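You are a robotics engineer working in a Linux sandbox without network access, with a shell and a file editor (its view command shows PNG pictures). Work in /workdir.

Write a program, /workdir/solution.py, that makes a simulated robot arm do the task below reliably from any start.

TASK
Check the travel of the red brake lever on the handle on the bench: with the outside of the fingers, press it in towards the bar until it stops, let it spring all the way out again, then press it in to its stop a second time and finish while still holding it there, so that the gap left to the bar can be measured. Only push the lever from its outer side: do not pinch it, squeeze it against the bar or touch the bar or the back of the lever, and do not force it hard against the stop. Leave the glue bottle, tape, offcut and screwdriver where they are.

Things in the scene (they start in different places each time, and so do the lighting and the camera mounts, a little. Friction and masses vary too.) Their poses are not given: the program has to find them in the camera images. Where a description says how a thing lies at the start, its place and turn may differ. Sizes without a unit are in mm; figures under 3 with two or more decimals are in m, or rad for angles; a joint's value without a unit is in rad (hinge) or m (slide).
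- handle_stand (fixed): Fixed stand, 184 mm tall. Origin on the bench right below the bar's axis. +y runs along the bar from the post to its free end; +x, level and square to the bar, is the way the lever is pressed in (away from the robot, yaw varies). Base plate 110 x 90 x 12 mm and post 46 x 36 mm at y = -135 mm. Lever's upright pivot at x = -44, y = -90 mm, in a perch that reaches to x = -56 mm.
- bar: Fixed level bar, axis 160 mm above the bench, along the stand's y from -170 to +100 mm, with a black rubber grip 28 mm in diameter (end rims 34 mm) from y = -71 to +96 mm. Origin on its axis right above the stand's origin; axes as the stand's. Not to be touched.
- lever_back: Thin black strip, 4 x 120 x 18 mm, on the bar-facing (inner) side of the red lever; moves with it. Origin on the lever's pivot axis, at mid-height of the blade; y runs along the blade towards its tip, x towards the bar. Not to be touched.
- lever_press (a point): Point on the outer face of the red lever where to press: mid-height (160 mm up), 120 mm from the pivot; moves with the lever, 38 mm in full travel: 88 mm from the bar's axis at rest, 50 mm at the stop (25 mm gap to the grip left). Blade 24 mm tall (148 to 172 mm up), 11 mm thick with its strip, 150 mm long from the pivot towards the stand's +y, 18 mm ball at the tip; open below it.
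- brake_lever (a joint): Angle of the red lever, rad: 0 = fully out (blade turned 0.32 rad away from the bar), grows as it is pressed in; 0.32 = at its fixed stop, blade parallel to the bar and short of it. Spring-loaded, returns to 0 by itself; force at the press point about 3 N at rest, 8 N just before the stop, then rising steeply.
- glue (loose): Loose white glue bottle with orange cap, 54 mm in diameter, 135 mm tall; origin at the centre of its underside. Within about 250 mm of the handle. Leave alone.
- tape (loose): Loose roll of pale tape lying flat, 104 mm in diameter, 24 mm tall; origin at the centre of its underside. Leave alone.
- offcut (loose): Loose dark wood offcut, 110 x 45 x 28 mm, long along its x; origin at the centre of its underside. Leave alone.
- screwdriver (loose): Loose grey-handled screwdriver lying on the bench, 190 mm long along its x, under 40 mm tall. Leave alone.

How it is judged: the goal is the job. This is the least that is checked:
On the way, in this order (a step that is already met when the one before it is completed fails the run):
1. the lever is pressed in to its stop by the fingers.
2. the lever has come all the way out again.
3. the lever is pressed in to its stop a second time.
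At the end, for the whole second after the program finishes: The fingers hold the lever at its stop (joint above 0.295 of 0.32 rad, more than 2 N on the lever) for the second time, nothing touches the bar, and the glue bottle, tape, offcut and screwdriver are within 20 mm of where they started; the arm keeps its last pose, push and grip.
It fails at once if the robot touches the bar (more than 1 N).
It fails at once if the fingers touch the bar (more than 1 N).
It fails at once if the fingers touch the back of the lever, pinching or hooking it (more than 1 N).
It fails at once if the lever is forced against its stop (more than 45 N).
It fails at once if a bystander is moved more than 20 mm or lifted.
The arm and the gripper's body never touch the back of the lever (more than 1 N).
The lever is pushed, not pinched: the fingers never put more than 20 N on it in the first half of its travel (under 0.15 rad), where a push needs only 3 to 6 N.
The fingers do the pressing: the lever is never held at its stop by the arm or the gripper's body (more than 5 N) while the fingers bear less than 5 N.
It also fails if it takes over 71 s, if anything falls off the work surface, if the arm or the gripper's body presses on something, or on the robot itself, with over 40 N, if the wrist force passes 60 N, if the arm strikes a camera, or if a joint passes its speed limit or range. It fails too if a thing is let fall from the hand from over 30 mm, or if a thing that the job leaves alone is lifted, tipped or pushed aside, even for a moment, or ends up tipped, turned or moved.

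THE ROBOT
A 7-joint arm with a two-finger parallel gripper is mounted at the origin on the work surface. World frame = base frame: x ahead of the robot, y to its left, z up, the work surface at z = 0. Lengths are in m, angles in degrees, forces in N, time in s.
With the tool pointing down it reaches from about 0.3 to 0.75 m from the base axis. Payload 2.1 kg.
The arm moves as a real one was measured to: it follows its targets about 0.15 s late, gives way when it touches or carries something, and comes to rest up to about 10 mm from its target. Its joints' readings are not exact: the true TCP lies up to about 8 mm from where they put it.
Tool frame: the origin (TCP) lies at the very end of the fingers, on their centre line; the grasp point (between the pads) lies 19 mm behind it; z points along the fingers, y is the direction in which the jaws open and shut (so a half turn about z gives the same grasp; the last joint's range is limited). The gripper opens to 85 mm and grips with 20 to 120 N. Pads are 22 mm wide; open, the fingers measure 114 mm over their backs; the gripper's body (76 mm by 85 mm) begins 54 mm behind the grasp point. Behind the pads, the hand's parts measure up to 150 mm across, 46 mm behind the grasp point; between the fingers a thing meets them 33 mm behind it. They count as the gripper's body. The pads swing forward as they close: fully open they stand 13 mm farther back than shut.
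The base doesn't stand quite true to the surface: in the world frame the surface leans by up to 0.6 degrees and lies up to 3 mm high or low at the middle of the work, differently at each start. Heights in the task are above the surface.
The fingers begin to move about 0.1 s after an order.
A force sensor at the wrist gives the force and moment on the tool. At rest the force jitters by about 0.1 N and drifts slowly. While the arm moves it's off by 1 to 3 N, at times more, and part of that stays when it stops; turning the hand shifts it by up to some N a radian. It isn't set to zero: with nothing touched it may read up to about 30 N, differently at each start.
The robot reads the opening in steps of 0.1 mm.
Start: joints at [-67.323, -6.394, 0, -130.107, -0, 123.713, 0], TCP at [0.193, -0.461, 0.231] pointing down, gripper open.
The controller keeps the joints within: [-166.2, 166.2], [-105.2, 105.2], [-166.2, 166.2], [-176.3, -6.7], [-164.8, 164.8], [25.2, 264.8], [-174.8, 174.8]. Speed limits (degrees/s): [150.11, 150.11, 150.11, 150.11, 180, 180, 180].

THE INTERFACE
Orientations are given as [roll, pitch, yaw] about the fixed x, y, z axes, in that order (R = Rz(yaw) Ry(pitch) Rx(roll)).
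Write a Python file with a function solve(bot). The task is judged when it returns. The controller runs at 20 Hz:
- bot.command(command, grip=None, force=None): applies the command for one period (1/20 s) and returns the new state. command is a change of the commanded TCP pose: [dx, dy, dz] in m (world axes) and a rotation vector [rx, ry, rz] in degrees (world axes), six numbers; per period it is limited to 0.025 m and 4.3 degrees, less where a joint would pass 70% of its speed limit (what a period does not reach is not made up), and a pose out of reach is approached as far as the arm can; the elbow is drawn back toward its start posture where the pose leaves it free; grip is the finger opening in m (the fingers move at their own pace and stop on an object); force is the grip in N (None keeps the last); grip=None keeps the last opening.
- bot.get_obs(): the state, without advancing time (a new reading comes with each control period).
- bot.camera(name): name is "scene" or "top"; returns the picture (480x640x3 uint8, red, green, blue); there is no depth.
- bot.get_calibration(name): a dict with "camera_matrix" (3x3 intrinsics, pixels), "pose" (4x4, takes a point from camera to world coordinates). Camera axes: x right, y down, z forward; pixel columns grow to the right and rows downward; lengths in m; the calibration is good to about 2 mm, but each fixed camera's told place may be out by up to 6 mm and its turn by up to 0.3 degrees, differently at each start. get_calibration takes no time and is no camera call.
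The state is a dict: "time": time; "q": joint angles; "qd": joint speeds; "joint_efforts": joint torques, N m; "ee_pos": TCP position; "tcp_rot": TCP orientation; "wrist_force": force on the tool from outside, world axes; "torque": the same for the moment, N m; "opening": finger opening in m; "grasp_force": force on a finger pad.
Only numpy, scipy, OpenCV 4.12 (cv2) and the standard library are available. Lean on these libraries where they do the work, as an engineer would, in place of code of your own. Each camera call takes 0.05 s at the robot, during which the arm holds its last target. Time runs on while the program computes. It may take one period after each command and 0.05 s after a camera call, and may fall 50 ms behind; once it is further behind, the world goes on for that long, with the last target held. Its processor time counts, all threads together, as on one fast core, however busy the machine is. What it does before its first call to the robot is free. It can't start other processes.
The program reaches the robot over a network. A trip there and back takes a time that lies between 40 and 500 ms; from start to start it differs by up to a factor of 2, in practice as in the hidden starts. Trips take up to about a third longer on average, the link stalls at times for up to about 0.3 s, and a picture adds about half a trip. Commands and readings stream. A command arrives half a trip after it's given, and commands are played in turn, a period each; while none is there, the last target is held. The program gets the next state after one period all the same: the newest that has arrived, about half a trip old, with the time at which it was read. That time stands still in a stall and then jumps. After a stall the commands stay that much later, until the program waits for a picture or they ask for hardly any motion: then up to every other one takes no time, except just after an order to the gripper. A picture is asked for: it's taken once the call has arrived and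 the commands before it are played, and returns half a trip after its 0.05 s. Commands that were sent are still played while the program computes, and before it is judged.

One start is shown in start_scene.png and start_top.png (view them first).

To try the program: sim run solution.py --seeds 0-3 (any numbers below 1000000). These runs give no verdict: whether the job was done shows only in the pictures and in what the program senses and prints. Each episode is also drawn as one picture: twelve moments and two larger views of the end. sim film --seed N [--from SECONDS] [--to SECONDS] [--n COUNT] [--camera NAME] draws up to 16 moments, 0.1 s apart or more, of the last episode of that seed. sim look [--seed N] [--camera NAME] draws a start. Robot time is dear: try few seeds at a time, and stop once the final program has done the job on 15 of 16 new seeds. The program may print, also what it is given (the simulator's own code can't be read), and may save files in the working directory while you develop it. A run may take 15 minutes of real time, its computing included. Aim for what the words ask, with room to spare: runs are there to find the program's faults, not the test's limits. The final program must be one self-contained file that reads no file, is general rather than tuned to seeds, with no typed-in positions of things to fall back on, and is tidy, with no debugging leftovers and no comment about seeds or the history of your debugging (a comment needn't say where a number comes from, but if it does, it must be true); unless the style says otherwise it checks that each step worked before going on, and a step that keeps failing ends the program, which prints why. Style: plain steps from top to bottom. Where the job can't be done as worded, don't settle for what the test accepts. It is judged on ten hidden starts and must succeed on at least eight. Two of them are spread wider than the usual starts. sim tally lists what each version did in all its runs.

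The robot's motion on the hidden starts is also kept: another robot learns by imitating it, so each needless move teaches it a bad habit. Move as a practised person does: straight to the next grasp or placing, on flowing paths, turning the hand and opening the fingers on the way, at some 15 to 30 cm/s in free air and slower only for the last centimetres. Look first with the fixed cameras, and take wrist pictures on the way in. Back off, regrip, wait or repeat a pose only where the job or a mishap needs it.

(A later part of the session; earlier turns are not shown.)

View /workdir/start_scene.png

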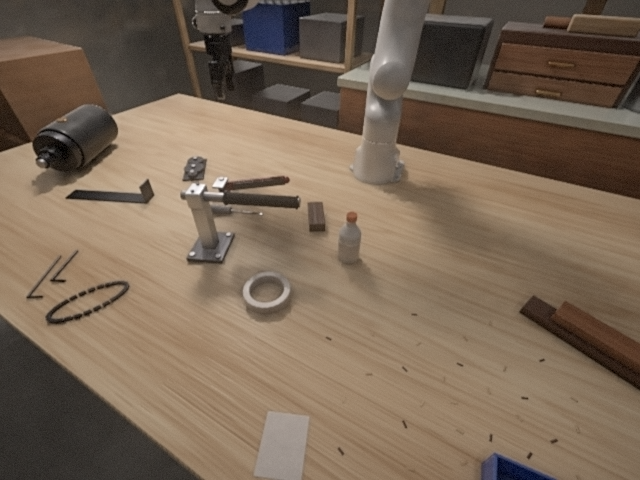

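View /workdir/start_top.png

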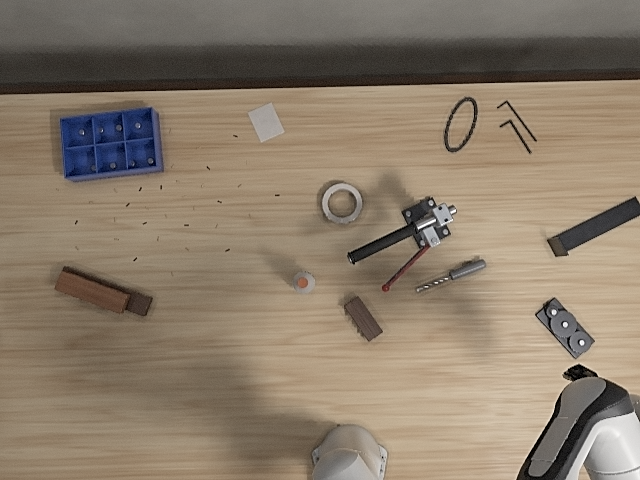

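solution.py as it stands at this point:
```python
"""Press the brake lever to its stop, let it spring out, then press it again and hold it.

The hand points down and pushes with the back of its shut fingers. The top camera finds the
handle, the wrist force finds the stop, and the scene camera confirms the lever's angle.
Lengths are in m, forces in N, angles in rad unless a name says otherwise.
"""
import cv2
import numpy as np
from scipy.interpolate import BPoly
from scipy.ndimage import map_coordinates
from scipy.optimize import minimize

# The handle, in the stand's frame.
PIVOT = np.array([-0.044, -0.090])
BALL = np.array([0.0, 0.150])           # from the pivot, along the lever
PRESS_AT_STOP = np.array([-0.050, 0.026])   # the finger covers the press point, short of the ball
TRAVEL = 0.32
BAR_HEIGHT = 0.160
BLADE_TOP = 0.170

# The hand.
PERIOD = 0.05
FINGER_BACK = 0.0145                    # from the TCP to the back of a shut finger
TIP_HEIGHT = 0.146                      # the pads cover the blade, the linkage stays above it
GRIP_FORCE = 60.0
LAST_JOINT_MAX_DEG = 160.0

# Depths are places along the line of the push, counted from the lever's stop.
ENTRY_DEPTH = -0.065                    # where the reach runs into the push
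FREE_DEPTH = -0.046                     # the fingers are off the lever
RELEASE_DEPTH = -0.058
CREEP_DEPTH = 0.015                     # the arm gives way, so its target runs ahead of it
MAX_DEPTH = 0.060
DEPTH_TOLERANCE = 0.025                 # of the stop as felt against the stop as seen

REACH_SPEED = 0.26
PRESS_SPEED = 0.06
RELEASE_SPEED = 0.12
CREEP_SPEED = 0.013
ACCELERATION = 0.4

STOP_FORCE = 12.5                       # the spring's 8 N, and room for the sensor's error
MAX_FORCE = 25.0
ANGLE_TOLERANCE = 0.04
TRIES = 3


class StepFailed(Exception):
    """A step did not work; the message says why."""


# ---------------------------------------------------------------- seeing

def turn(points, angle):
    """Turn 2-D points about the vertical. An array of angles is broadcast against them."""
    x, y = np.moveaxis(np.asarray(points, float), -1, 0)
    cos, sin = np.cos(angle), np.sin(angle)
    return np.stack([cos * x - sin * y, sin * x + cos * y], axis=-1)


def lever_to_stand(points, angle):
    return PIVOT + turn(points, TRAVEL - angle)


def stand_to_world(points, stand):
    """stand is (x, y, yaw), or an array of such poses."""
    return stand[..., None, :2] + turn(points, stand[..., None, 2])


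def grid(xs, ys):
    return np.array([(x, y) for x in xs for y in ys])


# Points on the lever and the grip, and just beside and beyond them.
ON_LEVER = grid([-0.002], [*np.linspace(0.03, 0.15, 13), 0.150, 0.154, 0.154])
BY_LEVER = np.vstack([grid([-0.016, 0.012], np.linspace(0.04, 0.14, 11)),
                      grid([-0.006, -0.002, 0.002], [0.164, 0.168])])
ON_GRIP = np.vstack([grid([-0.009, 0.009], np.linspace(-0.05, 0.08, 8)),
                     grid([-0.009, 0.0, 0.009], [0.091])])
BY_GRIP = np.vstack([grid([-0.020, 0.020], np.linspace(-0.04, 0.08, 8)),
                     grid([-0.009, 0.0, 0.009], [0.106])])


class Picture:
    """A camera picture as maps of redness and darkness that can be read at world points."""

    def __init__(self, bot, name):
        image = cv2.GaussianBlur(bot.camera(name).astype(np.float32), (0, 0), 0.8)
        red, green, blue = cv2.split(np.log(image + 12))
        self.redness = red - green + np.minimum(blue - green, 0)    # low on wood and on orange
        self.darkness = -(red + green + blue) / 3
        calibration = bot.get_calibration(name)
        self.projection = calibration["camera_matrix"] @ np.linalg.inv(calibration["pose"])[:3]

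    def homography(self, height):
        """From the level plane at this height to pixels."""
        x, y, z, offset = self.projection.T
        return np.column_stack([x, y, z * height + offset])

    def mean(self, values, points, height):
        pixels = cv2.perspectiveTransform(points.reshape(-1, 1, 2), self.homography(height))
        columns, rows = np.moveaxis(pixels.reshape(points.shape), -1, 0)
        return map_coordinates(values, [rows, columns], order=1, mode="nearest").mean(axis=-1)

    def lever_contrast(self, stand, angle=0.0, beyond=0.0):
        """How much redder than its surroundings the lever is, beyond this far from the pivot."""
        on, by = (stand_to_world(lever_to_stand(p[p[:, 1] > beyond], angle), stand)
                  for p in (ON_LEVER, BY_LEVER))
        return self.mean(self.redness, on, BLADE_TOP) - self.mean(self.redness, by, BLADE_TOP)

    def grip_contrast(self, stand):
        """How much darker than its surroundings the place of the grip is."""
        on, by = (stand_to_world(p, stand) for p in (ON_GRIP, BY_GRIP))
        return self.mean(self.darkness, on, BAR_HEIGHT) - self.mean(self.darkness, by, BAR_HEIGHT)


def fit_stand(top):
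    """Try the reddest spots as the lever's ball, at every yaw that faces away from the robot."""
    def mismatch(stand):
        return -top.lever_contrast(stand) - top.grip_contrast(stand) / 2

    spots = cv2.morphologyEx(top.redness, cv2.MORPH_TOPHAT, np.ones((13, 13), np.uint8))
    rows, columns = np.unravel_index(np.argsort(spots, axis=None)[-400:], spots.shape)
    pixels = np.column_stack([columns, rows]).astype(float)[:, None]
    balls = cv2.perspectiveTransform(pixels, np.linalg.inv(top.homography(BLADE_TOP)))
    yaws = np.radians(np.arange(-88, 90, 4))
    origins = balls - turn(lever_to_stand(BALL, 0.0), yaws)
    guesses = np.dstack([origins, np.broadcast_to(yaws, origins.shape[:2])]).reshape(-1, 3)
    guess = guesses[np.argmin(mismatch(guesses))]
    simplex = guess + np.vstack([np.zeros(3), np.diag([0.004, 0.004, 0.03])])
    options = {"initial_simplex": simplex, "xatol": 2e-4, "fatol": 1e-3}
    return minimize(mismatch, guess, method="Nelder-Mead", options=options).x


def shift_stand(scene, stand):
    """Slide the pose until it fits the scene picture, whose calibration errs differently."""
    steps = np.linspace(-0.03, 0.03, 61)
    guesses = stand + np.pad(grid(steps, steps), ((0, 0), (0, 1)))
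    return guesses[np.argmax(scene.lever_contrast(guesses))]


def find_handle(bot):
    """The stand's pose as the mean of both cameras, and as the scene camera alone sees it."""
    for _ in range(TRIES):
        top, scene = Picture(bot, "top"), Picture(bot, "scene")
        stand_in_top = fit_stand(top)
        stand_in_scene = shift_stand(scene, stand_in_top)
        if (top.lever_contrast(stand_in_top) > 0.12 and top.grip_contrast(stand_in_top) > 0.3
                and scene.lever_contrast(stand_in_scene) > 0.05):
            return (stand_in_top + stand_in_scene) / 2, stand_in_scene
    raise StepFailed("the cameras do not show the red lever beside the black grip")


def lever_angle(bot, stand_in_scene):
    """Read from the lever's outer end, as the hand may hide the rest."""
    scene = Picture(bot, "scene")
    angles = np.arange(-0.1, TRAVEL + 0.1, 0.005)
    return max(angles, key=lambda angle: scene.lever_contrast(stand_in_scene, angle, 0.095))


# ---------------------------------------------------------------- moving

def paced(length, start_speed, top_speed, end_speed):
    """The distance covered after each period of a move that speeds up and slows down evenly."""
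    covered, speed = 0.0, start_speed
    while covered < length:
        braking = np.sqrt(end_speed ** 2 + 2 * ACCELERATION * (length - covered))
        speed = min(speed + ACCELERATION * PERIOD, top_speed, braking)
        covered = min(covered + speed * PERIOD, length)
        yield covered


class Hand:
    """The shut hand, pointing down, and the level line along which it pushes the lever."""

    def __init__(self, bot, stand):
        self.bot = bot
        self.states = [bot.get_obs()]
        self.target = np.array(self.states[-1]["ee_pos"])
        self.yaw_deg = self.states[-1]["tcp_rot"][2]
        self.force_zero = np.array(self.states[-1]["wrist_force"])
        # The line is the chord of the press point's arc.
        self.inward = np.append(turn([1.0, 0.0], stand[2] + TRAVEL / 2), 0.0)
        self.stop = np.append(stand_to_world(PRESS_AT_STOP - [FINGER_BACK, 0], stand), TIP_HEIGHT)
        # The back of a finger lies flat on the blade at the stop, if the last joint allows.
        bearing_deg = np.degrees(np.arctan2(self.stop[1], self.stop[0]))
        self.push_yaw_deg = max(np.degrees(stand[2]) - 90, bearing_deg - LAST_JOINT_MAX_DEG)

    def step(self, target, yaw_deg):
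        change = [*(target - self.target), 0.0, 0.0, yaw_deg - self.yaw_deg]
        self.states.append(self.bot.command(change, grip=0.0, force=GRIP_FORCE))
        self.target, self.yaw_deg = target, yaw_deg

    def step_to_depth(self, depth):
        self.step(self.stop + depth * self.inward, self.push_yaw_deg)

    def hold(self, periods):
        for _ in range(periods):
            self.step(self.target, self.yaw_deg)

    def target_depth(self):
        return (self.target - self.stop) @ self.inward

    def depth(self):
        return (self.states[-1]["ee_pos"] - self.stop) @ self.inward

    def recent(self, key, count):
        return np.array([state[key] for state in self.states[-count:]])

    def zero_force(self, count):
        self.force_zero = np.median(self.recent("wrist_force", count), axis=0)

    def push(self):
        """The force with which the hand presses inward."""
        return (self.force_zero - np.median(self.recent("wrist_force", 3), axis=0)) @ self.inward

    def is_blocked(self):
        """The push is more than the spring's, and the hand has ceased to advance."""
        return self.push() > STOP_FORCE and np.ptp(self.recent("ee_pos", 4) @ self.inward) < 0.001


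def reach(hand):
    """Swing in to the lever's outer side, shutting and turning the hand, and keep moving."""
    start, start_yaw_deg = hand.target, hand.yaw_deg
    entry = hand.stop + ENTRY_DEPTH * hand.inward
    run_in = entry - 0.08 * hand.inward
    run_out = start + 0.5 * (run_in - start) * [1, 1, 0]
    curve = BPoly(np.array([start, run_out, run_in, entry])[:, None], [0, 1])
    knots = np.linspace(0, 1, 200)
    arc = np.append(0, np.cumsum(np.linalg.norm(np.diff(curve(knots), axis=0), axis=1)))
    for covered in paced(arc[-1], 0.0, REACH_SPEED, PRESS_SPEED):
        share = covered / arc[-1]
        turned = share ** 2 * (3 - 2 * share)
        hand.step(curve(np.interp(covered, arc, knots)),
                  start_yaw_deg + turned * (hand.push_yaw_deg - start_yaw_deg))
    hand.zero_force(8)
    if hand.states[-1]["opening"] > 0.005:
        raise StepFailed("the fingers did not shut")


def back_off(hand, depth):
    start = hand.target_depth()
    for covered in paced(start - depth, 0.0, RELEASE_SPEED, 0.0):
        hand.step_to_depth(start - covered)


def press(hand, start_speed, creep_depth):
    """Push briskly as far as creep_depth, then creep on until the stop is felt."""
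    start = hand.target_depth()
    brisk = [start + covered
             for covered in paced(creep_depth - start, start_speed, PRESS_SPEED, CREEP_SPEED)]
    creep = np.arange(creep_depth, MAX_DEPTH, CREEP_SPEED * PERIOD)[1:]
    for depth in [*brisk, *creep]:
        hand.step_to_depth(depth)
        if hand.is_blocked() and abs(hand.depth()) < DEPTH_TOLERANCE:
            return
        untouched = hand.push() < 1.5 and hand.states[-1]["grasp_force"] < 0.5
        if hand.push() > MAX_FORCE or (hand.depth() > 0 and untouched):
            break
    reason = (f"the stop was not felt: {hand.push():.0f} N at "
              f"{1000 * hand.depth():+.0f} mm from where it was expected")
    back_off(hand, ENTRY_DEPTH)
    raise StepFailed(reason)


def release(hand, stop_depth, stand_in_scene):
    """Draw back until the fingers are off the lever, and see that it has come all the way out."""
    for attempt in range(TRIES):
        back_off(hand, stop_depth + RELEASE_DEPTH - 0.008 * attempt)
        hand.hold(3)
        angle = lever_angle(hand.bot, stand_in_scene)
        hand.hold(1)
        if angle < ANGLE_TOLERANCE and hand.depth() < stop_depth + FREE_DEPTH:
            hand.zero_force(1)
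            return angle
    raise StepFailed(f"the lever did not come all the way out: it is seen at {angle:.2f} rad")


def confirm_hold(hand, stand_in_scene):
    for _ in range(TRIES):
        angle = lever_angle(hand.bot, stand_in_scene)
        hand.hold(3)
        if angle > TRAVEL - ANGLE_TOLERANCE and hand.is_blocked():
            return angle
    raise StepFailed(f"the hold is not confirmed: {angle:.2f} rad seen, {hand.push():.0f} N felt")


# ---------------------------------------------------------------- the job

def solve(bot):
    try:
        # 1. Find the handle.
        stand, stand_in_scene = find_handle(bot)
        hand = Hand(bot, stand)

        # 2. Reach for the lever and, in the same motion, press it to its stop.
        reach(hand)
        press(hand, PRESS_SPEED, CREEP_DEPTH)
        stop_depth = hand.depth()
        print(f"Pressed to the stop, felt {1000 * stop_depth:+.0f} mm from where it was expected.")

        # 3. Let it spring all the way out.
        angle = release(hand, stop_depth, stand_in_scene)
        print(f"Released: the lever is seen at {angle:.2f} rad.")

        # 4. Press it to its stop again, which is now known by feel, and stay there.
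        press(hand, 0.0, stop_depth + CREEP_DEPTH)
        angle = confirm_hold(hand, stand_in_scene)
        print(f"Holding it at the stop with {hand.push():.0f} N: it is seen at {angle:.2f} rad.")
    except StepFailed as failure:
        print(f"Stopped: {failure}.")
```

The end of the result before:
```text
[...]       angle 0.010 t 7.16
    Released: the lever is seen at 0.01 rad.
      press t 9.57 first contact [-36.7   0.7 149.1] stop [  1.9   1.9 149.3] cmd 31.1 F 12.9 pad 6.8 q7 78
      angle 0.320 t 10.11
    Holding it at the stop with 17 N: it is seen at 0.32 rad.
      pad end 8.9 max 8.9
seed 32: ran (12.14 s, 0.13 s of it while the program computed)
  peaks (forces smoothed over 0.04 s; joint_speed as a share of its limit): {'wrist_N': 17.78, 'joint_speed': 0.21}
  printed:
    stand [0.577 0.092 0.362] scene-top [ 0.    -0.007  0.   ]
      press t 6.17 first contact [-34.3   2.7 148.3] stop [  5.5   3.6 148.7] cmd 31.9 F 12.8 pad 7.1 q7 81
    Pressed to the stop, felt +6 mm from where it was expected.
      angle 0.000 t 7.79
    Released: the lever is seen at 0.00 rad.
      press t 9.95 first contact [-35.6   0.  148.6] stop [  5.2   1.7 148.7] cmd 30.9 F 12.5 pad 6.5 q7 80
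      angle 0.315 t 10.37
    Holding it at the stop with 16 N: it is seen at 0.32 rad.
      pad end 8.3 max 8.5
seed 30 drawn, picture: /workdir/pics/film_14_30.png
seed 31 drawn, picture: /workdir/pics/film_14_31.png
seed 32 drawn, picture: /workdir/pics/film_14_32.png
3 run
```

```bash
cd /workdir; sed -i 's/^ANGLE_TOLERANCE = 0.04/ANGLE_TOLERANCE = 0.06                  # of the angle read from the scene camera/' solution.py; sim run solution.py --seeds 100-107
```

```text
seed 100: ran (12.33 s, 0.14 s of it while the program computed)
  peaks (forces smoothed over 0.04 s; joint_speed as a share of its limit): {'wrist_N': 19.38, 'joint_speed': 0.27}
  printed:
    Pressed to the stop, felt +5 mm from where it was expected.
    Released: the lever is seen at -0.00 rad.
    Holding it at the stop with 16 N: it is seen at 0.31 rad.
seed 101: ran (11.93 s, 0.15 s of it while the program computed)
  peaks (forces smoothed over 0.04 s; joint_speed as a share of its limit): {'wrist_N': 18.66, 'joint_speed': 0.21}
  printed:
    Pressed to the stop, felt -1 mm from where it was expected.
    Released: the lever is seen at 0.01 rad.
    Holding it at the stop with 17 N: it is seen at 0.31 rad.
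seed 102: ran (11.62 s, 0.14 s of it while the program computed)
  peaks (forces smoothed over 0.04 s; joint_speed as a share of its limit): {'wrist_N': 18.83, 'joint_speed': 0.22}
  printed:
    Pressed to the stop, felt -2 mm from where it was expected.
    Released: the lever is seen at 0.00 rad.
    Holding it at the stop with 17 N: it is seen at 0.32 rad.
seed 103: ran (10.47 s, 0.1 s of it while the program computed)
  peaks (forces smoothed over 0.04 s; joint_speed as a share of its limit): {'wrist_N': 17.74, 'joint_speed': 0.25}
  printed:
    Pressed to the stop, felt -2 mm from where it was expected.
    Released: the lever is seen at 0.01 rad.
    Holding it at the stop with 16 N: it is seen at 0.30 rad.
seed 104: ran (11.79 s, 0.11 s of it while the program computed)
  peaks (forces smoothed over 0.04 s; joint_speed as a share of its limit): {'wrist_N': 18.86, 'joint_speed': 0.3}
  printed:
    Pressed to the stop, felt +2 mm from where it was expected.
    Released: the lever is seen at 0.02 rad.
    Holding it at the stop with 17 N: it is seen at 0.32 rad.
seed 105: ran (12.07 s, 0.08 s of it while the program computed)
  peaks (forces smoothed over 0.04 s; joint_speed as a share of its limit): {'wrist_N': 19.18, 'joint_speed': 0.31}
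  printed:
    Pressed to the stop, felt +6 mm from where it was expected.
    Released: the lever is seen at 0.01 rad.
    Holding it at the stop with 16 N: it is seen at 0.33 rad.
seed 106: ran (11.59 s, 0.12 s of it while the program computed)
  peaks (forces smoothed over 0.04 s; joint_speed as a share of its limit): {'wrist_N': 18.55, 'joint_speed': 0.44}
  printed:
    Pressed to the stop, felt +6 mm from where it was expected.
    Released: the lever is seen at 0.01 rad.
    Holding it at the stop with 16 N: it is seen at 0.33 rad.
seed 107: ran (10.94 s, 0.12 s of it while the program computed)
  peaks (forces smoothed over 0.04 s; joint_speed as a share of its limit): {'wrist_N': 17.61, 'joint_speed': 0.17}
  printed:
    Pressed to the stop, felt -3 mm from where it was expected.
    Released: the lever is seen at 0.00 rad.
    Holding it at the stop with 16 N: it is seen at 0.31 rad.
seed 100 drawn, picture: /workdir/pics/film_22_100.png
seed 101 drawn, picture: /workdir/pics/film_22_101.png
seed 102 drawn, picture: /workdir/pics/film_22_102.png
seed 103 drawn, picture: /workdir/pics/film_22_103.png
seed 104 drawn, picture: /workdir/pics/film_22_104.png
seed 105 drawn, picture: /workdir/pics/film_22_105.png
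seed 106 drawn, picture: /workdir/pics/film_22_106.png
seed 107 drawn, picture: /workdir/pics/film_22_107.png
8 run
```

```bash
cd /workdir; sim run solution.py --seeds 108-115; sim tally; python3 -c "
import cv2,glob,numpy as np
t=[]
for s in range(100,116):
    i=cv2.imread(glob.glob(f'pics/film_*_{s}.png')[0]); t.append(cv2.resize(i[775:1055,730:1090],None,fx=1.35,fy=1.35,interpolation=cv2.INTER_CUBIC))
cv2.imwrite('v.png',np.vstack([np.hstack(t[i:i+4]) for i in (0,4,8,12)]))
t=[]
for s in range(100,116):
    i=cv2.imread(glob.glob(f'pics/film_*_{s}.png')[0]); a=i[:225,:300].astype(int); b=i[450:675,900:1200].astype(int)
    t.append(cv2.resize(np.clip(128+b-a,0,255).astype(np.uint8)[50:190,60:240],None,fx=2.6,fy=2.6))
cv2.imwrite('v2.png',np.vstack([np.hstack(t[i:i+4]) for i in (0,4,8,12)]))"
```

View /workdir/v.png

View /workdir/v2.png

```bash
cd /workdir; cat solution.py
```

```text
seed 108: ran (12.84 s, 0.13 s of it while the program computed)
  peaks (forces smoothed over 0.04 s; joint_speed as a share of its limit): {'wrist_N': 18.8, 'joint_speed': 0.29}
  printed:
    Pressed to the stop, felt +8 mm from where it was expected.
    Released: the lever is seen at -0.00 rad.
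    Holding it at the stop with 16 N: it is seen at 0.31 rad.
seed 109: ran (12.17 s, 0.13 s of it while the program computed)
  peaks (forces smoothed over 0.04 s; joint_speed as a share of its limit): {'wrist_N': 17.48, 'joint_speed': 0.36}
  printed:
    Pressed to the stop, felt +5 mm from where it was expected.
    Released: the lever is seen at 0.01 rad.
    Holding it at the stop with 15 N: it is seen at 0.32 rad.
seed 110: ran (12.17 s, 0.16 s of it while the program computed)
  peaks (forces smoothed over 0.04 s; joint_speed as a share of its limit): {'wrist_N': 17.37, 'joint_speed': 0.26}
  printed:
    Pressed to the stop, felt +8 mm from where it was expected.
    Released: the lever is seen at 0.01 rad.
    Holding it at the stop with 16 N: it is seen at 0.32 rad.
seed 111: ran (11.29 s, 0.16 s of it while the program computed)
  peaks (forces smoothed over 0.04 s; joint_speed as a share of its limit): {'wrist_N': 17.32, 'joint_speed': 0.15}
  printed:
    Pressed to the stop, felt +4 mm from where it was expected.
    Released: the lever is seen at 0.02 rad.
    Holding it at the stop with 16 N: it is seen at 0.31 rad.
seed 112: ran (12.12 s, 0.12 s of it while the program computed)
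  peaks (forces smoothed over 0.04 s; joint_speed as a share of its limit): {'wrist_N': 16.33, 'joint_speed': 0.41}
  printed:
    Pressed to the stop, felt +5 mm from where it was expected.
    Released: the lever is seen at 0.00 rad.
    Holding it at the stop with 16 N: it is seen at 0.32 rad.
seed 113: ran (11.62 s, 0.12 s of it while the program computed)
  peaks (forces smoothed over 0.04 s; joint_speed as a share of its limit): {'wrist_N': 18.79, 'joint_speed': 0.35}
  printed:
    Pressed to the stop, felt +5 mm from where it was expected.
    Released: the lever is seen at -0.00 rad.
    Holding it at the stop with 16 N: it is seen at 0.30 rad.
seed 114: ran (10.22 s, 0.11 s of it while the program computed)
  peaks (forces smoothed over 0.04 s; joint_speed as a share of its limit): {'wrist_N': 16.91, 'joint_speed': 0.31}
  printed:
    Pressed to the stop, felt +5 mm from where it was expected.
    Released: the lever is seen at 0.00 rad.
    Holding it at the stop with 16 N: it is seen at 0.31 rad.
seed 115: ran (11.27 s, 0.12 s of it while the program computed)
  peaks (forces smoothed over 0.04 s; joint_speed as a share of its limit): {'wrist_N': 19.05, 'joint_speed': 0.27}
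  printed:
    Pressed to the stop, felt +1 mm from where it was expected.
    Released: the lever is seen at 0.01 rad.
    Holding it at the stop with 15 N: it is seen at 0.32 rad.
seed 108 drawn, picture: /workdir/pics/film_30_108.png
seed 109 drawn, picture: /workdir/pics/film_30_109.png
seed 110 drawn, picture: /workdir/pics/film_30_110.png
seed 111 drawn, picture: /workdir/pics/film_30_111.png
seed 112 drawn, picture: /workdir/pics/film_30_112.png
seed 113 drawn, picture: /workdir/pics/film_30_113.png
seed 114 drawn, picture: /workdir/pics/film_30_114.png
seed 115 drawn, picture: /workdir/pics/film_30_115.png
8 run
version 1, probe.py: 2 runs, on seeds 1-2; peak wrist force 1 N, highest fall 0 mm, largest shift of a thing to be left alone 0 mm
version 2, probe2.py: 1 runs, on seeds 3; peak wrist force 19 N, highest fall 0 mm, largest shift of a thing to be left alone 0 mm
version 3, dbg.py: 3 runs, on seeds 9-11; peak wrist force 18 N, highest fall 0 mm, largest shift of a thing to be left alone 0 mm
version 4, dbg.py: 5 runs, on seeds 20-24; peak wrist force 20 N, highest fall 0 mm, largest shift of a thing to be left alone 0 mm
version 5, dbg.py: 3 runs, on seeds 30-32; peak wrist force 19 N, highest fall 0 mm, largest shift of a thing to be left alone 0 mm
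version 6, solution.py as it stands: 16 runs, on seeds 100-115; peak wrist force 19 N, highest fall 0 mm, largest shift of a thing to be left alone 0 mm
```

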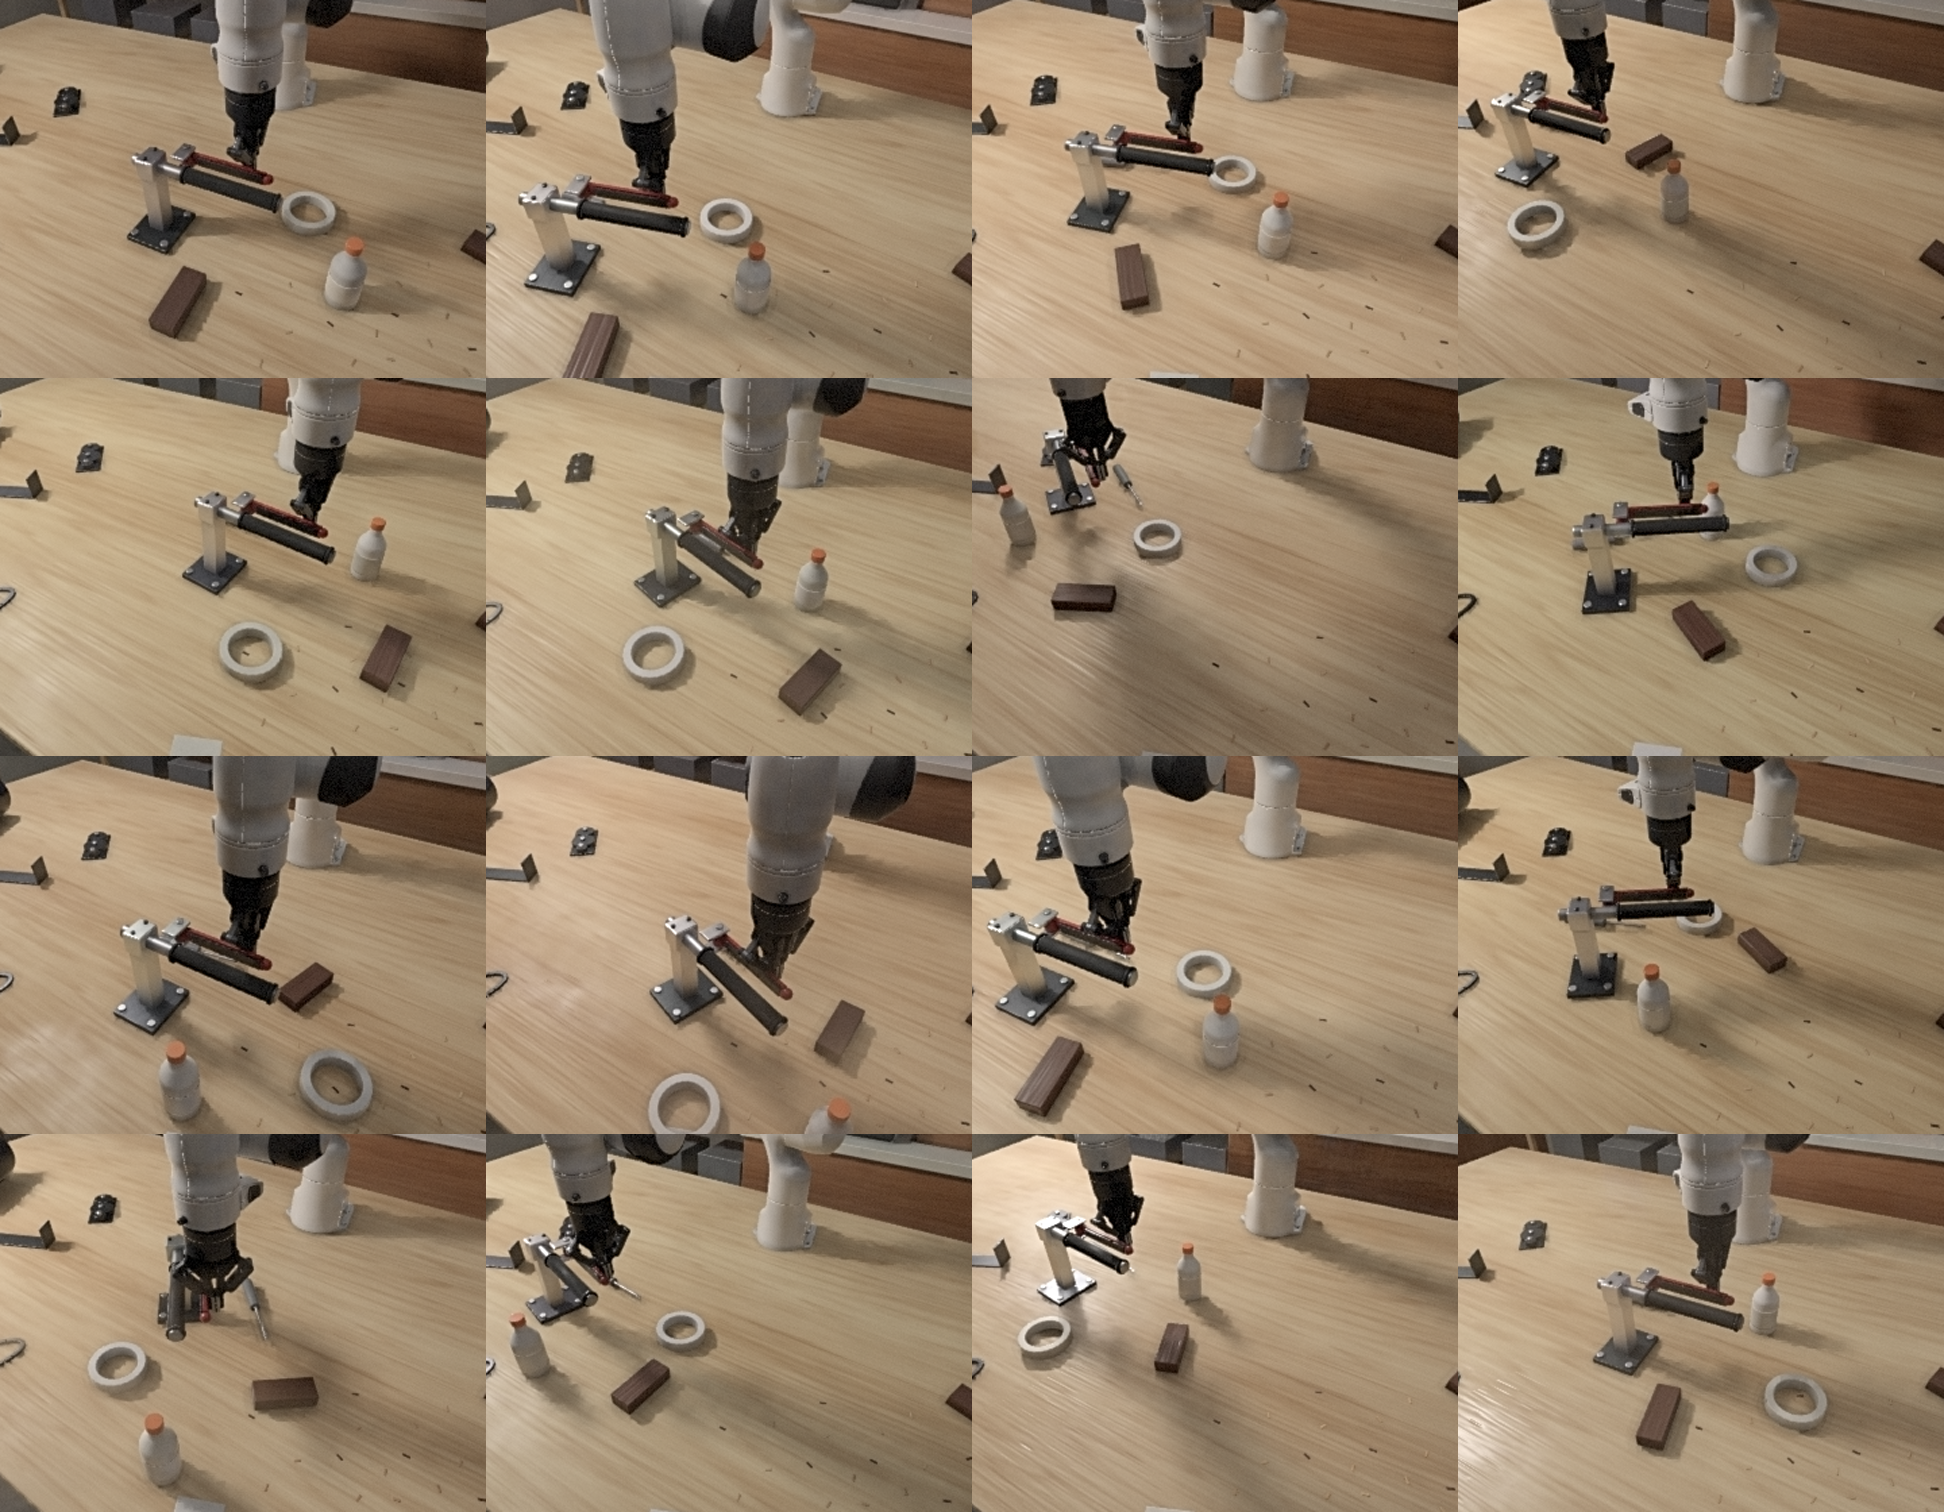

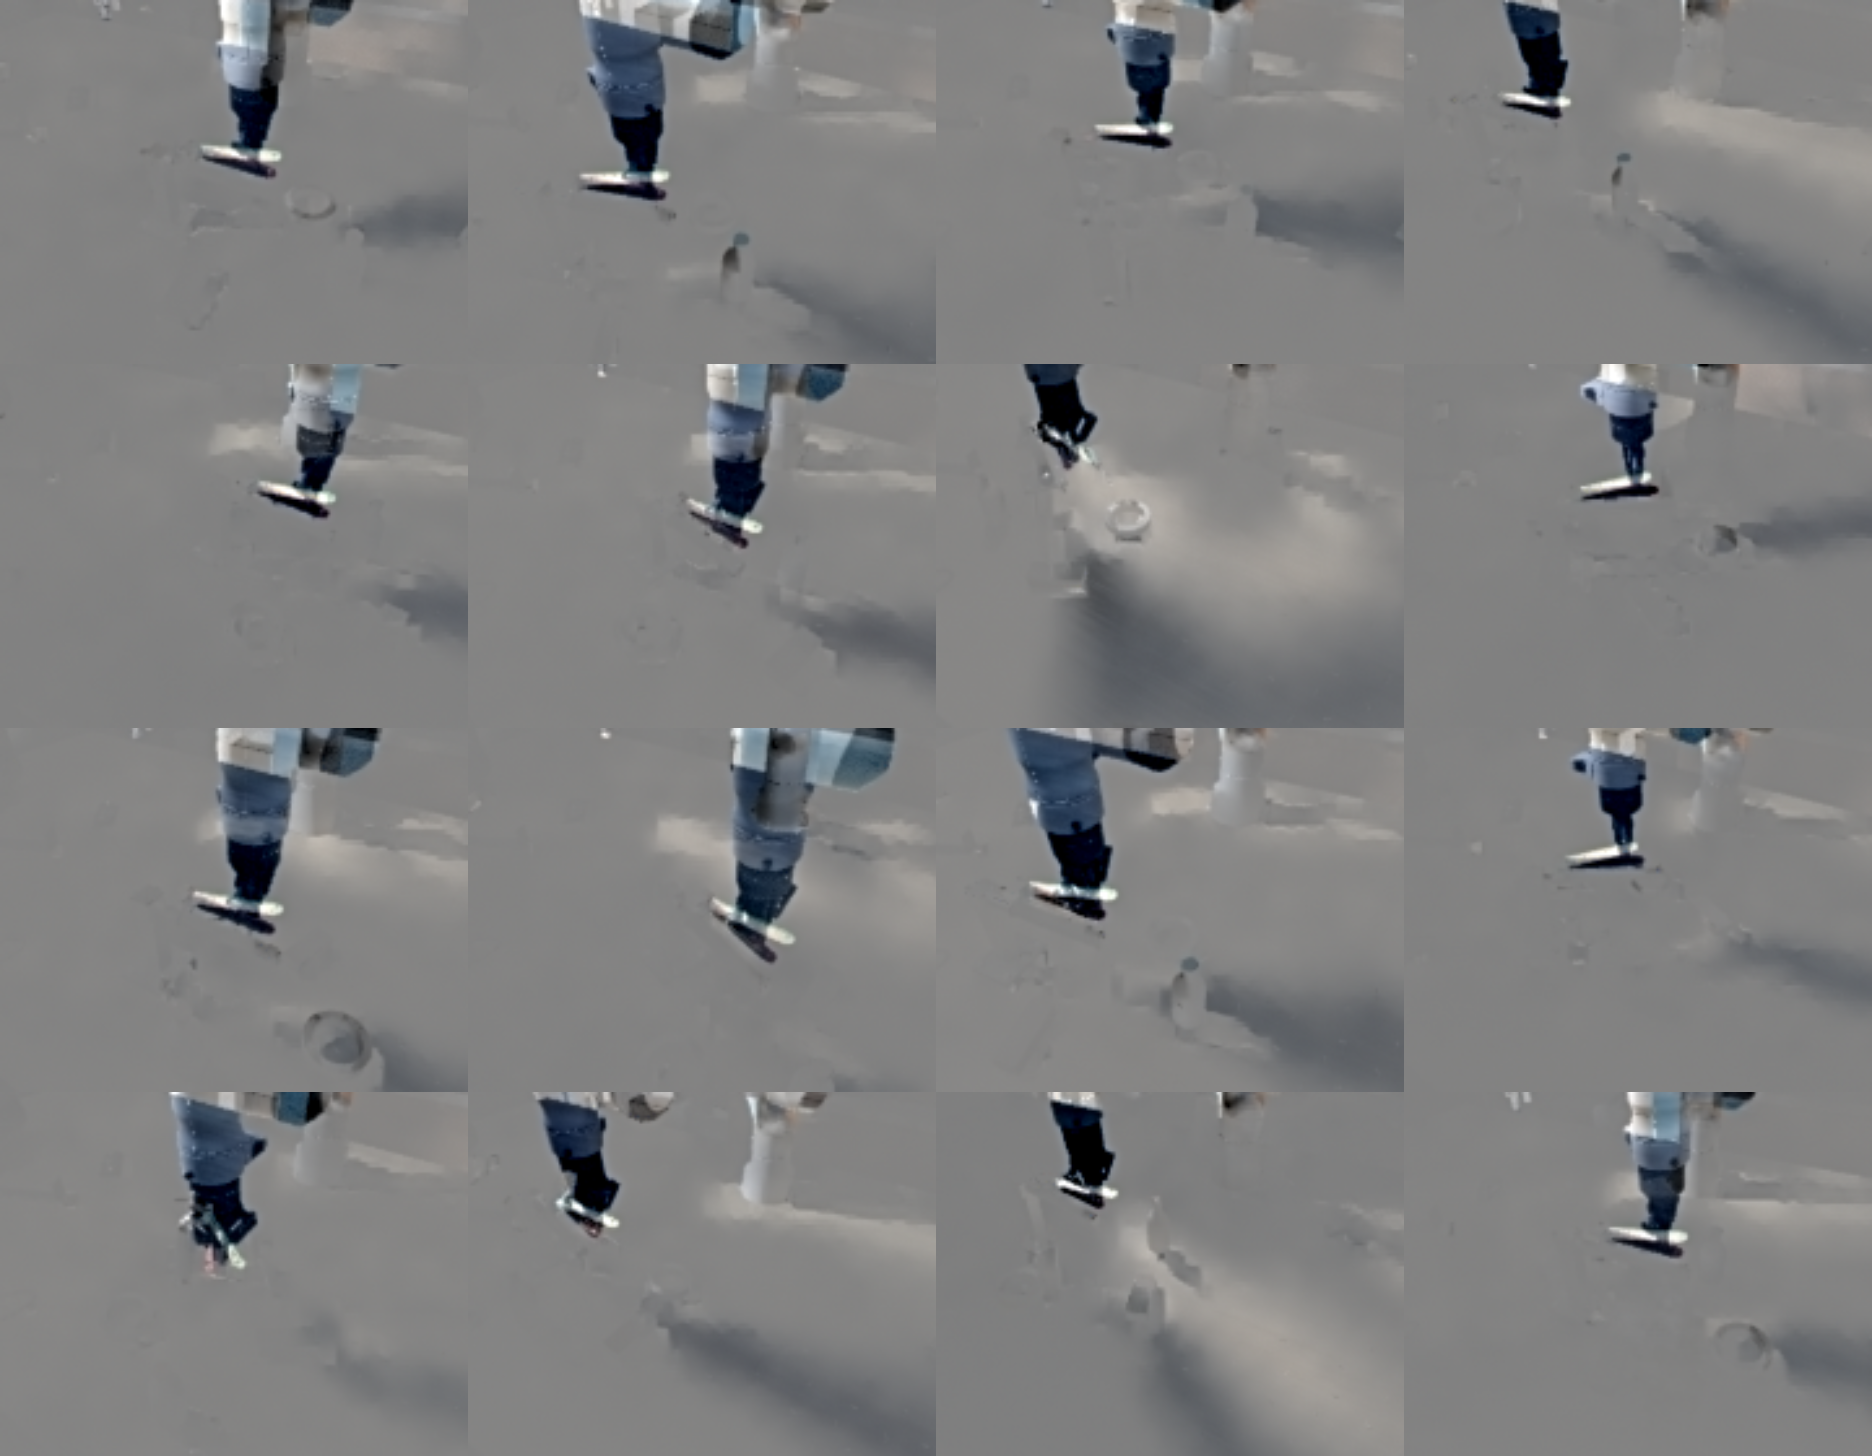

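```text
"""Press the brake lever to its stop, let it spring out, then press it again and hold it.

The hand points down and pushes with the back of its shut fingers. The top camera finds the
handle, the wrist force finds the stop, and the scene camera confirms the lever's angle.
Lengths are in m, forces in N, angles in rad unless a name says otherwise.
"""
import cv2
import numpy as np
from scipy.interpolate import BPoly
from scipy.ndimage import map_coordinates
from scipy.optimize import minimize

# The handle, in the stand's frame.
PIVOT = np.array([-0.044, -0.090])
BALL = np.array([0.0, 0.150])           # from the pivot, along the lever
PRESS_AT_STOP = np.array([-0.050, 0.026])   # the finger covers the press point, short of the ball
TRAVEL = 0.32
BAR_HEIGHT = 0.160
BLADE_TOP = 0.170

# The hand.
PERIOD = 0.05
FINGER_BACK = 0.0145                    # from the TCP to the back of a shut finger
TIP_HEIGHT = 0.146                      # the pads cover the blade, the linkage stays above it
GRIP_FORCE = 60.0
LAST_JOINT_MAX_DEG = 160.0

# Depths are places along the line of the push, counted from the lever's stop.
ENTRY_DEPTH = -0.065                    # where the reach runs into the push
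FREE_DEPTH = -0.046                     # the fingers are off the lever
RELEASE_DEPTH = -0.058
CREEP_DEPTH = 0.015                     # the arm gives way, so its target runs ahead of it
MAX_DEPTH = 0.060
DEPTH_TOLERANCE = 0.025                 # of the stop as felt against the stop as seen

REACH_SPEED = 0.26
PRESS_SPEED = 0.06
RELEASE_SPEED = 0.12
CREEP_SPEED = 0.013
ACCELERATION = 0.4

STOP_FORCE = 12.5                       # the spring's 8 N, and room for the sensor's error
MAX_FORCE = 25.0
ANGLE_TOLERANCE = 0.06                  # of the angle read from the scene camera
TRIES = 3


class StepFailed(Exception):
    """A step did not work; the message says why."""


# ---------------------------------------------------------------- seeing

def turn(points, angle):
    """Turn 2-D points about the vertical. An array of angles is broadcast against them."""
    x, y = np.moveaxis(np.asarray(points, float), -1, 0)
    cos, sin = np.cos(angle), np.sin(angle)
    return np.stack([cos * x - sin * y, sin * x + cos * y], axis=-1)


def lever_to_stand(points, angle):
    return PIVOT + turn(points, TRAVEL - angle)


def stand_to_world(points, stand):
    """stand is (x, y, yaw), or an array of such poses."""
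    return stand[..., None, :2] + turn(points, stand[..., None, 2])


def grid(xs, ys):
    return np.array([(x, y) for x in xs for y in ys])


# Points on the lever and the grip, and just beside and beyond them.
ON_LEVER = grid([-0.002], [*np.linspace(0.03, 0.15, 13), 0.150, 0.154, 0.154])
BY_LEVER = np.vstack([grid([-0.016, 0.012], np.linspace(0.04, 0.14, 11)),
                      grid([-0.006, -0.002, 0.002], [0.164, 0.168])])
ON_GRIP = np.vstack([grid([-0.009, 0.009], np.linspace(-0.05, 0.08, 8)),
                     grid([-0.009, 0.0, 0.009], [0.091])])
BY_GRIP = np.vstack([grid([-0.020, 0.020], np.linspace(-0.04, 0.08, 8)),
                     grid([-0.009, 0.0, 0.009], [0.106])])


class Picture:
    """A camera picture as maps of redness and darkness that can be read at world points."""

    def __init__(self, bot, name):
        image = cv2.GaussianBlur(bot.camera(name).astype(np.float32), (0, 0), 0.8)
        red, green, blue = cv2.split(np.log(image + 12))
        self.redness = red - green + np.minimum(blue - green, 0)    # low on wood and on orange
        self.darkness = -(red + green + blue) / 3
        calibration = bot.get_calibration(name)
        self.projection = calibration["camera_matrix"] @ np.linalg.inv(calibration["pose"])[:3]

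    def homography(self, height):
        """From the level plane at this height to pixels."""
        x, y, z, offset = self.projection.T
        return np.column_stack([x, y, z * height + offset])

    def mean(self, values, points, height):
        pixels = cv2.perspectiveTransform(points.reshape(-1, 1, 2), self.homography(height))
        columns, rows = np.moveaxis(pixels.reshape(points.shape), -1, 0)
        return map_coordinates(values, [rows, columns], order=1, mode="nearest").mean(axis=-1)

    def lever_contrast(self, stand, angle=0.0, beyond=0.0):
        """How much redder than its surroundings the lever is, beyond this far from the pivot."""
        on, by = (stand_to_world(lever_to_stand(p[p[:, 1] > beyond], angle), stand)
                  for p in (ON_LEVER, BY_LEVER))
        return self.mean(self.redness, on, BLADE_TOP) - self.mean(self.redness, by, BLADE_TOP)

    def grip_contrast(self, stand):
        """How much darker than its surroundings the place of the grip is."""
        on, by = (stand_to_world(p, stand) for p in (ON_GRIP, BY_GRIP))
        return self.mean(self.darkness, on, BAR_HEIGHT) - self.mean(self.darkness, by, BAR_HEIGHT)


def fit_stand(top):
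    """Try the reddest spots as the lever's ball, at every yaw that faces away from the robot."""
    def mismatch(stand):
        return -top.lever_contrast(stand) - top.grip_contrast(stand) / 2

    spots = cv2.morphologyEx(top.redness, cv2.MORPH_TOPHAT, np.ones((13, 13), np.uint8))
    rows, columns = np.unravel_index(np.argsort(spots, axis=None)[-400:], spots.shape)
    pixels = np.column_stack([columns, rows]).astype(float)[:, None]
    balls = cv2.perspectiveTransform(pixels, np.linalg.inv(top.homography(BLADE_TOP)))
    yaws = np.radians(np.arange(-88, 90, 4))
    origins = balls - turn(lever_to_stand(BALL, 0.0), yaws)
    guesses = np.dstack([origins, np.broadcast_to(yaws, origins.shape[:2])]).reshape(-1, 3)
    guess = guesses[np.argmin(mismatch(guesses))]
    simplex = guess + np.vstack([np.zeros(3), np.diag([0.004, 0.004, 0.03])])
    options = {"initial_simplex": simplex, "xatol": 2e-4, "fatol": 1e-3}
    return minimize(mismatch, guess, method="Nelder-Mead", options=options).x


def shift_stand(scene, stand):
    """Slide the pose until it fits the scene picture, whose calibration errs differently."""
    steps = np.linspace(-0.03, 0.03, 61)
    guesses = stand + np.pad(grid(steps, steps), ((0, 0), (0, 1)))
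    return guesses[np.argmax(scene.lever_contrast(guesses))]


def find_handle(bot):
    """The stand's pose as the mean of both cameras, and as the scene camera alone sees it."""
    for _ in range(TRIES):
        top, scene = Picture(bot, "top"), Picture(bot, "scene")
        stand_in_top = fit_stand(top)
        stand_in_scene = shift_stand(scene, stand_in_top)
        if (top.lever_contrast(stand_in_top) > 0.12 and top.grip_contrast(stand_in_top) > 0.3
                and scene.lever_contrast(stand_in_scene) > 0.05):
            return (stand_in_top + stand_in_scene) / 2, stand_in_scene
    raise StepFailed("the cameras do not show the red lever beside the black grip")


def lever_angle(bot, stand_in_scene):
    """Read from the lever's outer end, as the hand may hide the rest."""
    scene = Picture(bot, "scene")
    angles = np.arange(-0.1, TRAVEL + 0.1, 0.005)
    return max(angles, key=lambda angle: scene.lever_contrast(stand_in_scene, angle, 0.095))


# ---------------------------------------------------------------- moving

def paced(length, start_speed, top_speed, end_speed):
    """The distance covered after each period of a move that speeds up and slows down evenly."""
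    covered, speed = 0.0, start_speed
    while covered < length:
        braking = np.sqrt(end_speed ** 2 + 2 * ACCELERATION * (length - covered))
        speed = min(speed + ACCELERATION * PERIOD, top_speed, braking)
        covered = min(covered + speed * PERIOD, length)
        yield covered


class Hand:
    """The shut hand, pointing down, and the level line along which it pushes the lever."""

    def __init__(self, bot, stand):
        self.bot = bot
        self.states = [bot.get_obs()]
        self.target = np.array(self.states[-1]["ee_pos"])
        self.yaw_deg = self.states[-1]["tcp_rot"][2]
        self.force_zero = np.array(self.states[-1]["wrist_force"])
        # The line is the chord of the press point's arc.
        self.inward = np.append(turn([1.0, 0.0], stand[2] + TRAVEL / 2), 0.0)
        self.stop = np.append(stand_to_world(PRESS_AT_STOP - [FINGER_BACK, 0], stand), TIP_HEIGHT)
        # The back of a finger lies flat on the blade at the stop, if the last joint allows.
        bearing_deg = np.degrees(np.arctan2(self.stop[1], self.stop[0]))
        self.push_yaw_deg = max(np.degrees(stand[2]) - 90, bearing_deg - LAST_JOINT_MAX_DEG)

    def step(self, target, yaw_deg):
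        change = [*(target - self.target), 0.0, 0.0, yaw_deg - self.yaw_deg]
        self.states.append(self.bot.command(change, grip=0.0, force=GRIP_FORCE))
        self.target, self.yaw_deg = target, yaw_deg

    def step_to_depth(self, depth):
        self.step(self.stop + depth * self.inward, self.push_yaw_deg)

    def hold(self, periods):
        for _ in range(periods):
            self.step(self.target, self.yaw_deg)

    def target_depth(self):
        return (self.target - self.stop) @ self.inward

    def depth(self):
        return (self.states[-1]["ee_pos"] - self.stop) @ self.inward

    def recent(self, key, count):
        return np.array([state[key] for state in self.states[-count:]])

    def zero_force(self, count):
        self.force_zero = np.median(self.recent("wrist_force", count), axis=0)

    def push(self):
        """The force with which the hand presses inward."""
        return (self.force_zero - np.median(self.recent("wrist_force", 3), axis=0)) @ self.inward

    def is_blocked(self):
        """The push is more than the spring's, and the hand has ceased to advance."""
        return self.push() > STOP_FORCE and np.ptp(self.recent("ee_pos", 4) @ self.inward) < 0.001


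def reach(hand):
    """Swing in to the lever's outer side, shutting and turning the hand, and keep moving."""
    start, start_yaw_deg = hand.target, hand.yaw_deg
    entry = hand.stop + ENTRY_DEPTH * hand.inward
    run_in = entry - 0.08 * hand.inward
    run_out = start + 0.5 * (run_in - start) * [1, 1, 0]
    curve = BPoly(np.array([start, run_out, run_in, entry])[:, None], [0, 1])
    knots = np.linspace(0, 1, 200)
    arc = np.append(0, np.cumsum(np.linalg.norm(np.diff(curve(knots), axis=0), axis=1)))
    for covered in paced(arc[-1], 0.0, REACH_SPEED, PRESS_SPEED):
        share = covered / arc[-1]
        turned = share ** 2 * (3 - 2 * share)
        hand.step(curve(np.interp(covered, arc, knots)),
                  start_yaw_deg + turned * (hand.push_yaw_deg - start_yaw_deg))
    hand.zero_force(8)
    if hand.states[-1]["opening"] > 0.005:
        raise StepFailed("the fingers did not shut")


def back_off(hand, depth):
    start = hand.target_depth()
    for covered in paced(start - depth, 0.0, RELEASE_SPEED, 0.0):
        hand.step_to_depth(start - covered)


def press(hand, start_speed, creep_depth):
    """Push briskly as far as creep_depth, then creep on until the stop is felt."""
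    start = hand.target_depth()
    brisk = [start + covered
             for covered in paced(creep_depth - start, start_speed, PRESS_SPEED, CREEP_SPEED)]
    creep = np.arange(creep_depth, MAX_DEPTH, CREEP_SPEED * PERIOD)[1:]
    for depth in [*brisk, *creep]:
        hand.step_to_depth(depth)
        if hand.is_blocked() and abs(hand.depth()) < DEPTH_TOLERANCE:
            return
        untouched = hand.push() < 1.5 and hand.states[-1]["grasp_force"] < 0.5
        if hand.push() > MAX_FORCE or (hand.depth() > 0 and untouched):
            break
    reason = (f"the stop was not felt: {hand.push():.0f} N at "
              f"{1000 * hand.depth():+.0f} mm from where it was expected")
    back_off(hand, ENTRY_DEPTH)
    raise StepFailed(reason)


def release(hand, stop_depth, stand_in_scene):
    """Draw back until the fingers are off the lever, and see that it has come all the way out."""
    for attempt in range(TRIES):
        back_off(hand, stop_depth + RELEASE_DEPTH - 0.008 * attempt)
        hand.hold(3)
        angle = lever_angle(hand.bot, stand_in_scene)
        hand.hold(1)
        if angle < ANGLE_TOLERANCE and hand.depth() < stop_depth + FREE_DEPTH:
            hand.zero_force(1)
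            return angle
    raise StepFailed(f"the lever did not come all the way out: it is seen at {angle:.2f} rad")


def confirm_hold(hand, stand_in_scene):
    for _ in range(TRIES):
        angle = lever_angle(hand.bot, stand_in_scene)
        hand.hold(3)
        if angle > TRAVEL - ANGLE_TOLERANCE and hand.is_blocked():
            return angle
    raise StepFailed(f"the hold is not confirmed: {angle:.2f} rad seen, {hand.push():.0f} N felt")


# ---------------------------------------------------------------- the job

def solve(bot):
    try:
        # 1. Find the handle.
        stand, stand_in_scene = find_handle(bot)
        hand = Hand(bot, stand)

        # 2. Reach for the lever and, in the same motion, press it to its stop.
        reach(hand)
        press(hand, PRESS_SPEED, CREEP_DEPTH)
        stop_depth = hand.depth()
        print(f"Pressed to the stop, felt {1000 * stop_depth:+.0f} mm from where it was expected.")

        # 3. Let it spring all the way out.
        angle = release(hand, stop_depth, stand_in_scene)
        print(f"Released: the lever is seen at {angle:.2f} rad.")

        # 4. Press it to its stop again, which is now known by feel, and stay there.
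        press(hand, 0.0, stop_depth + CREEP_DEPTH)
        angle = confirm_hold(hand, stand_in_scene)
        print(f"Holding it at the stop with {hand.push():.0f} N: it is seen at {angle:.2f} rad.")
    except StepFailed as failure:
        print(f"Stopped: {failure}.")
```

```bash
cd /workdir; python3 -c "
import cv2,glob,numpy as np
a=cv2.imread('pics/film_30_112.png')[840:940,835:935];b=cv2.imread('pics/film_22_106.png')[790:890,765:865]
cv2.imwrite('v.png',cv2.resize(np.hstack([a,b]),None,fx=7,fy=7,interpolation=cv2.INTER_CUBIC))"; rm -f probe.py probe2.py perc.py tp.py tp2.py ang.py ang2.py fz.py show.py stress.py mont.py dbg.py tail_dbg.py m_top.png m_scene.png v2.png; ls
```

View /workdir/v.png

```text
data
pics
solution.py
start_scene.png
start_top.png
v.png
```

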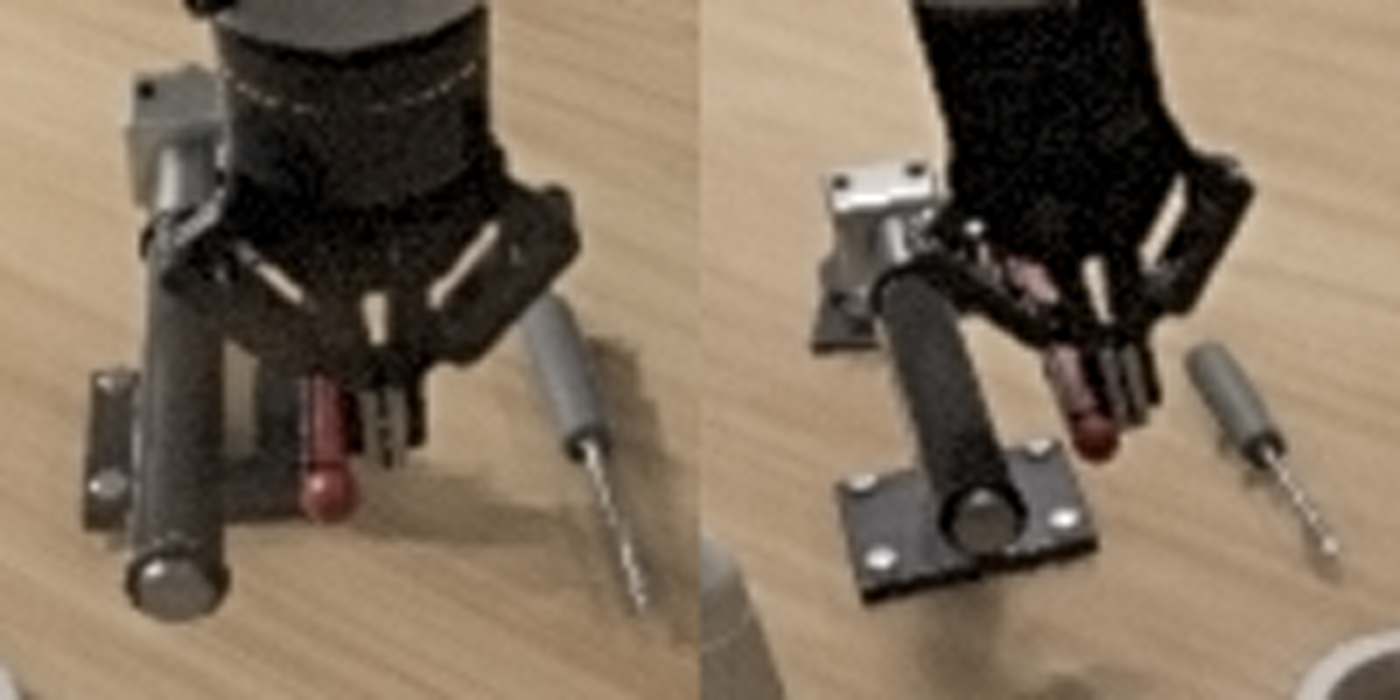

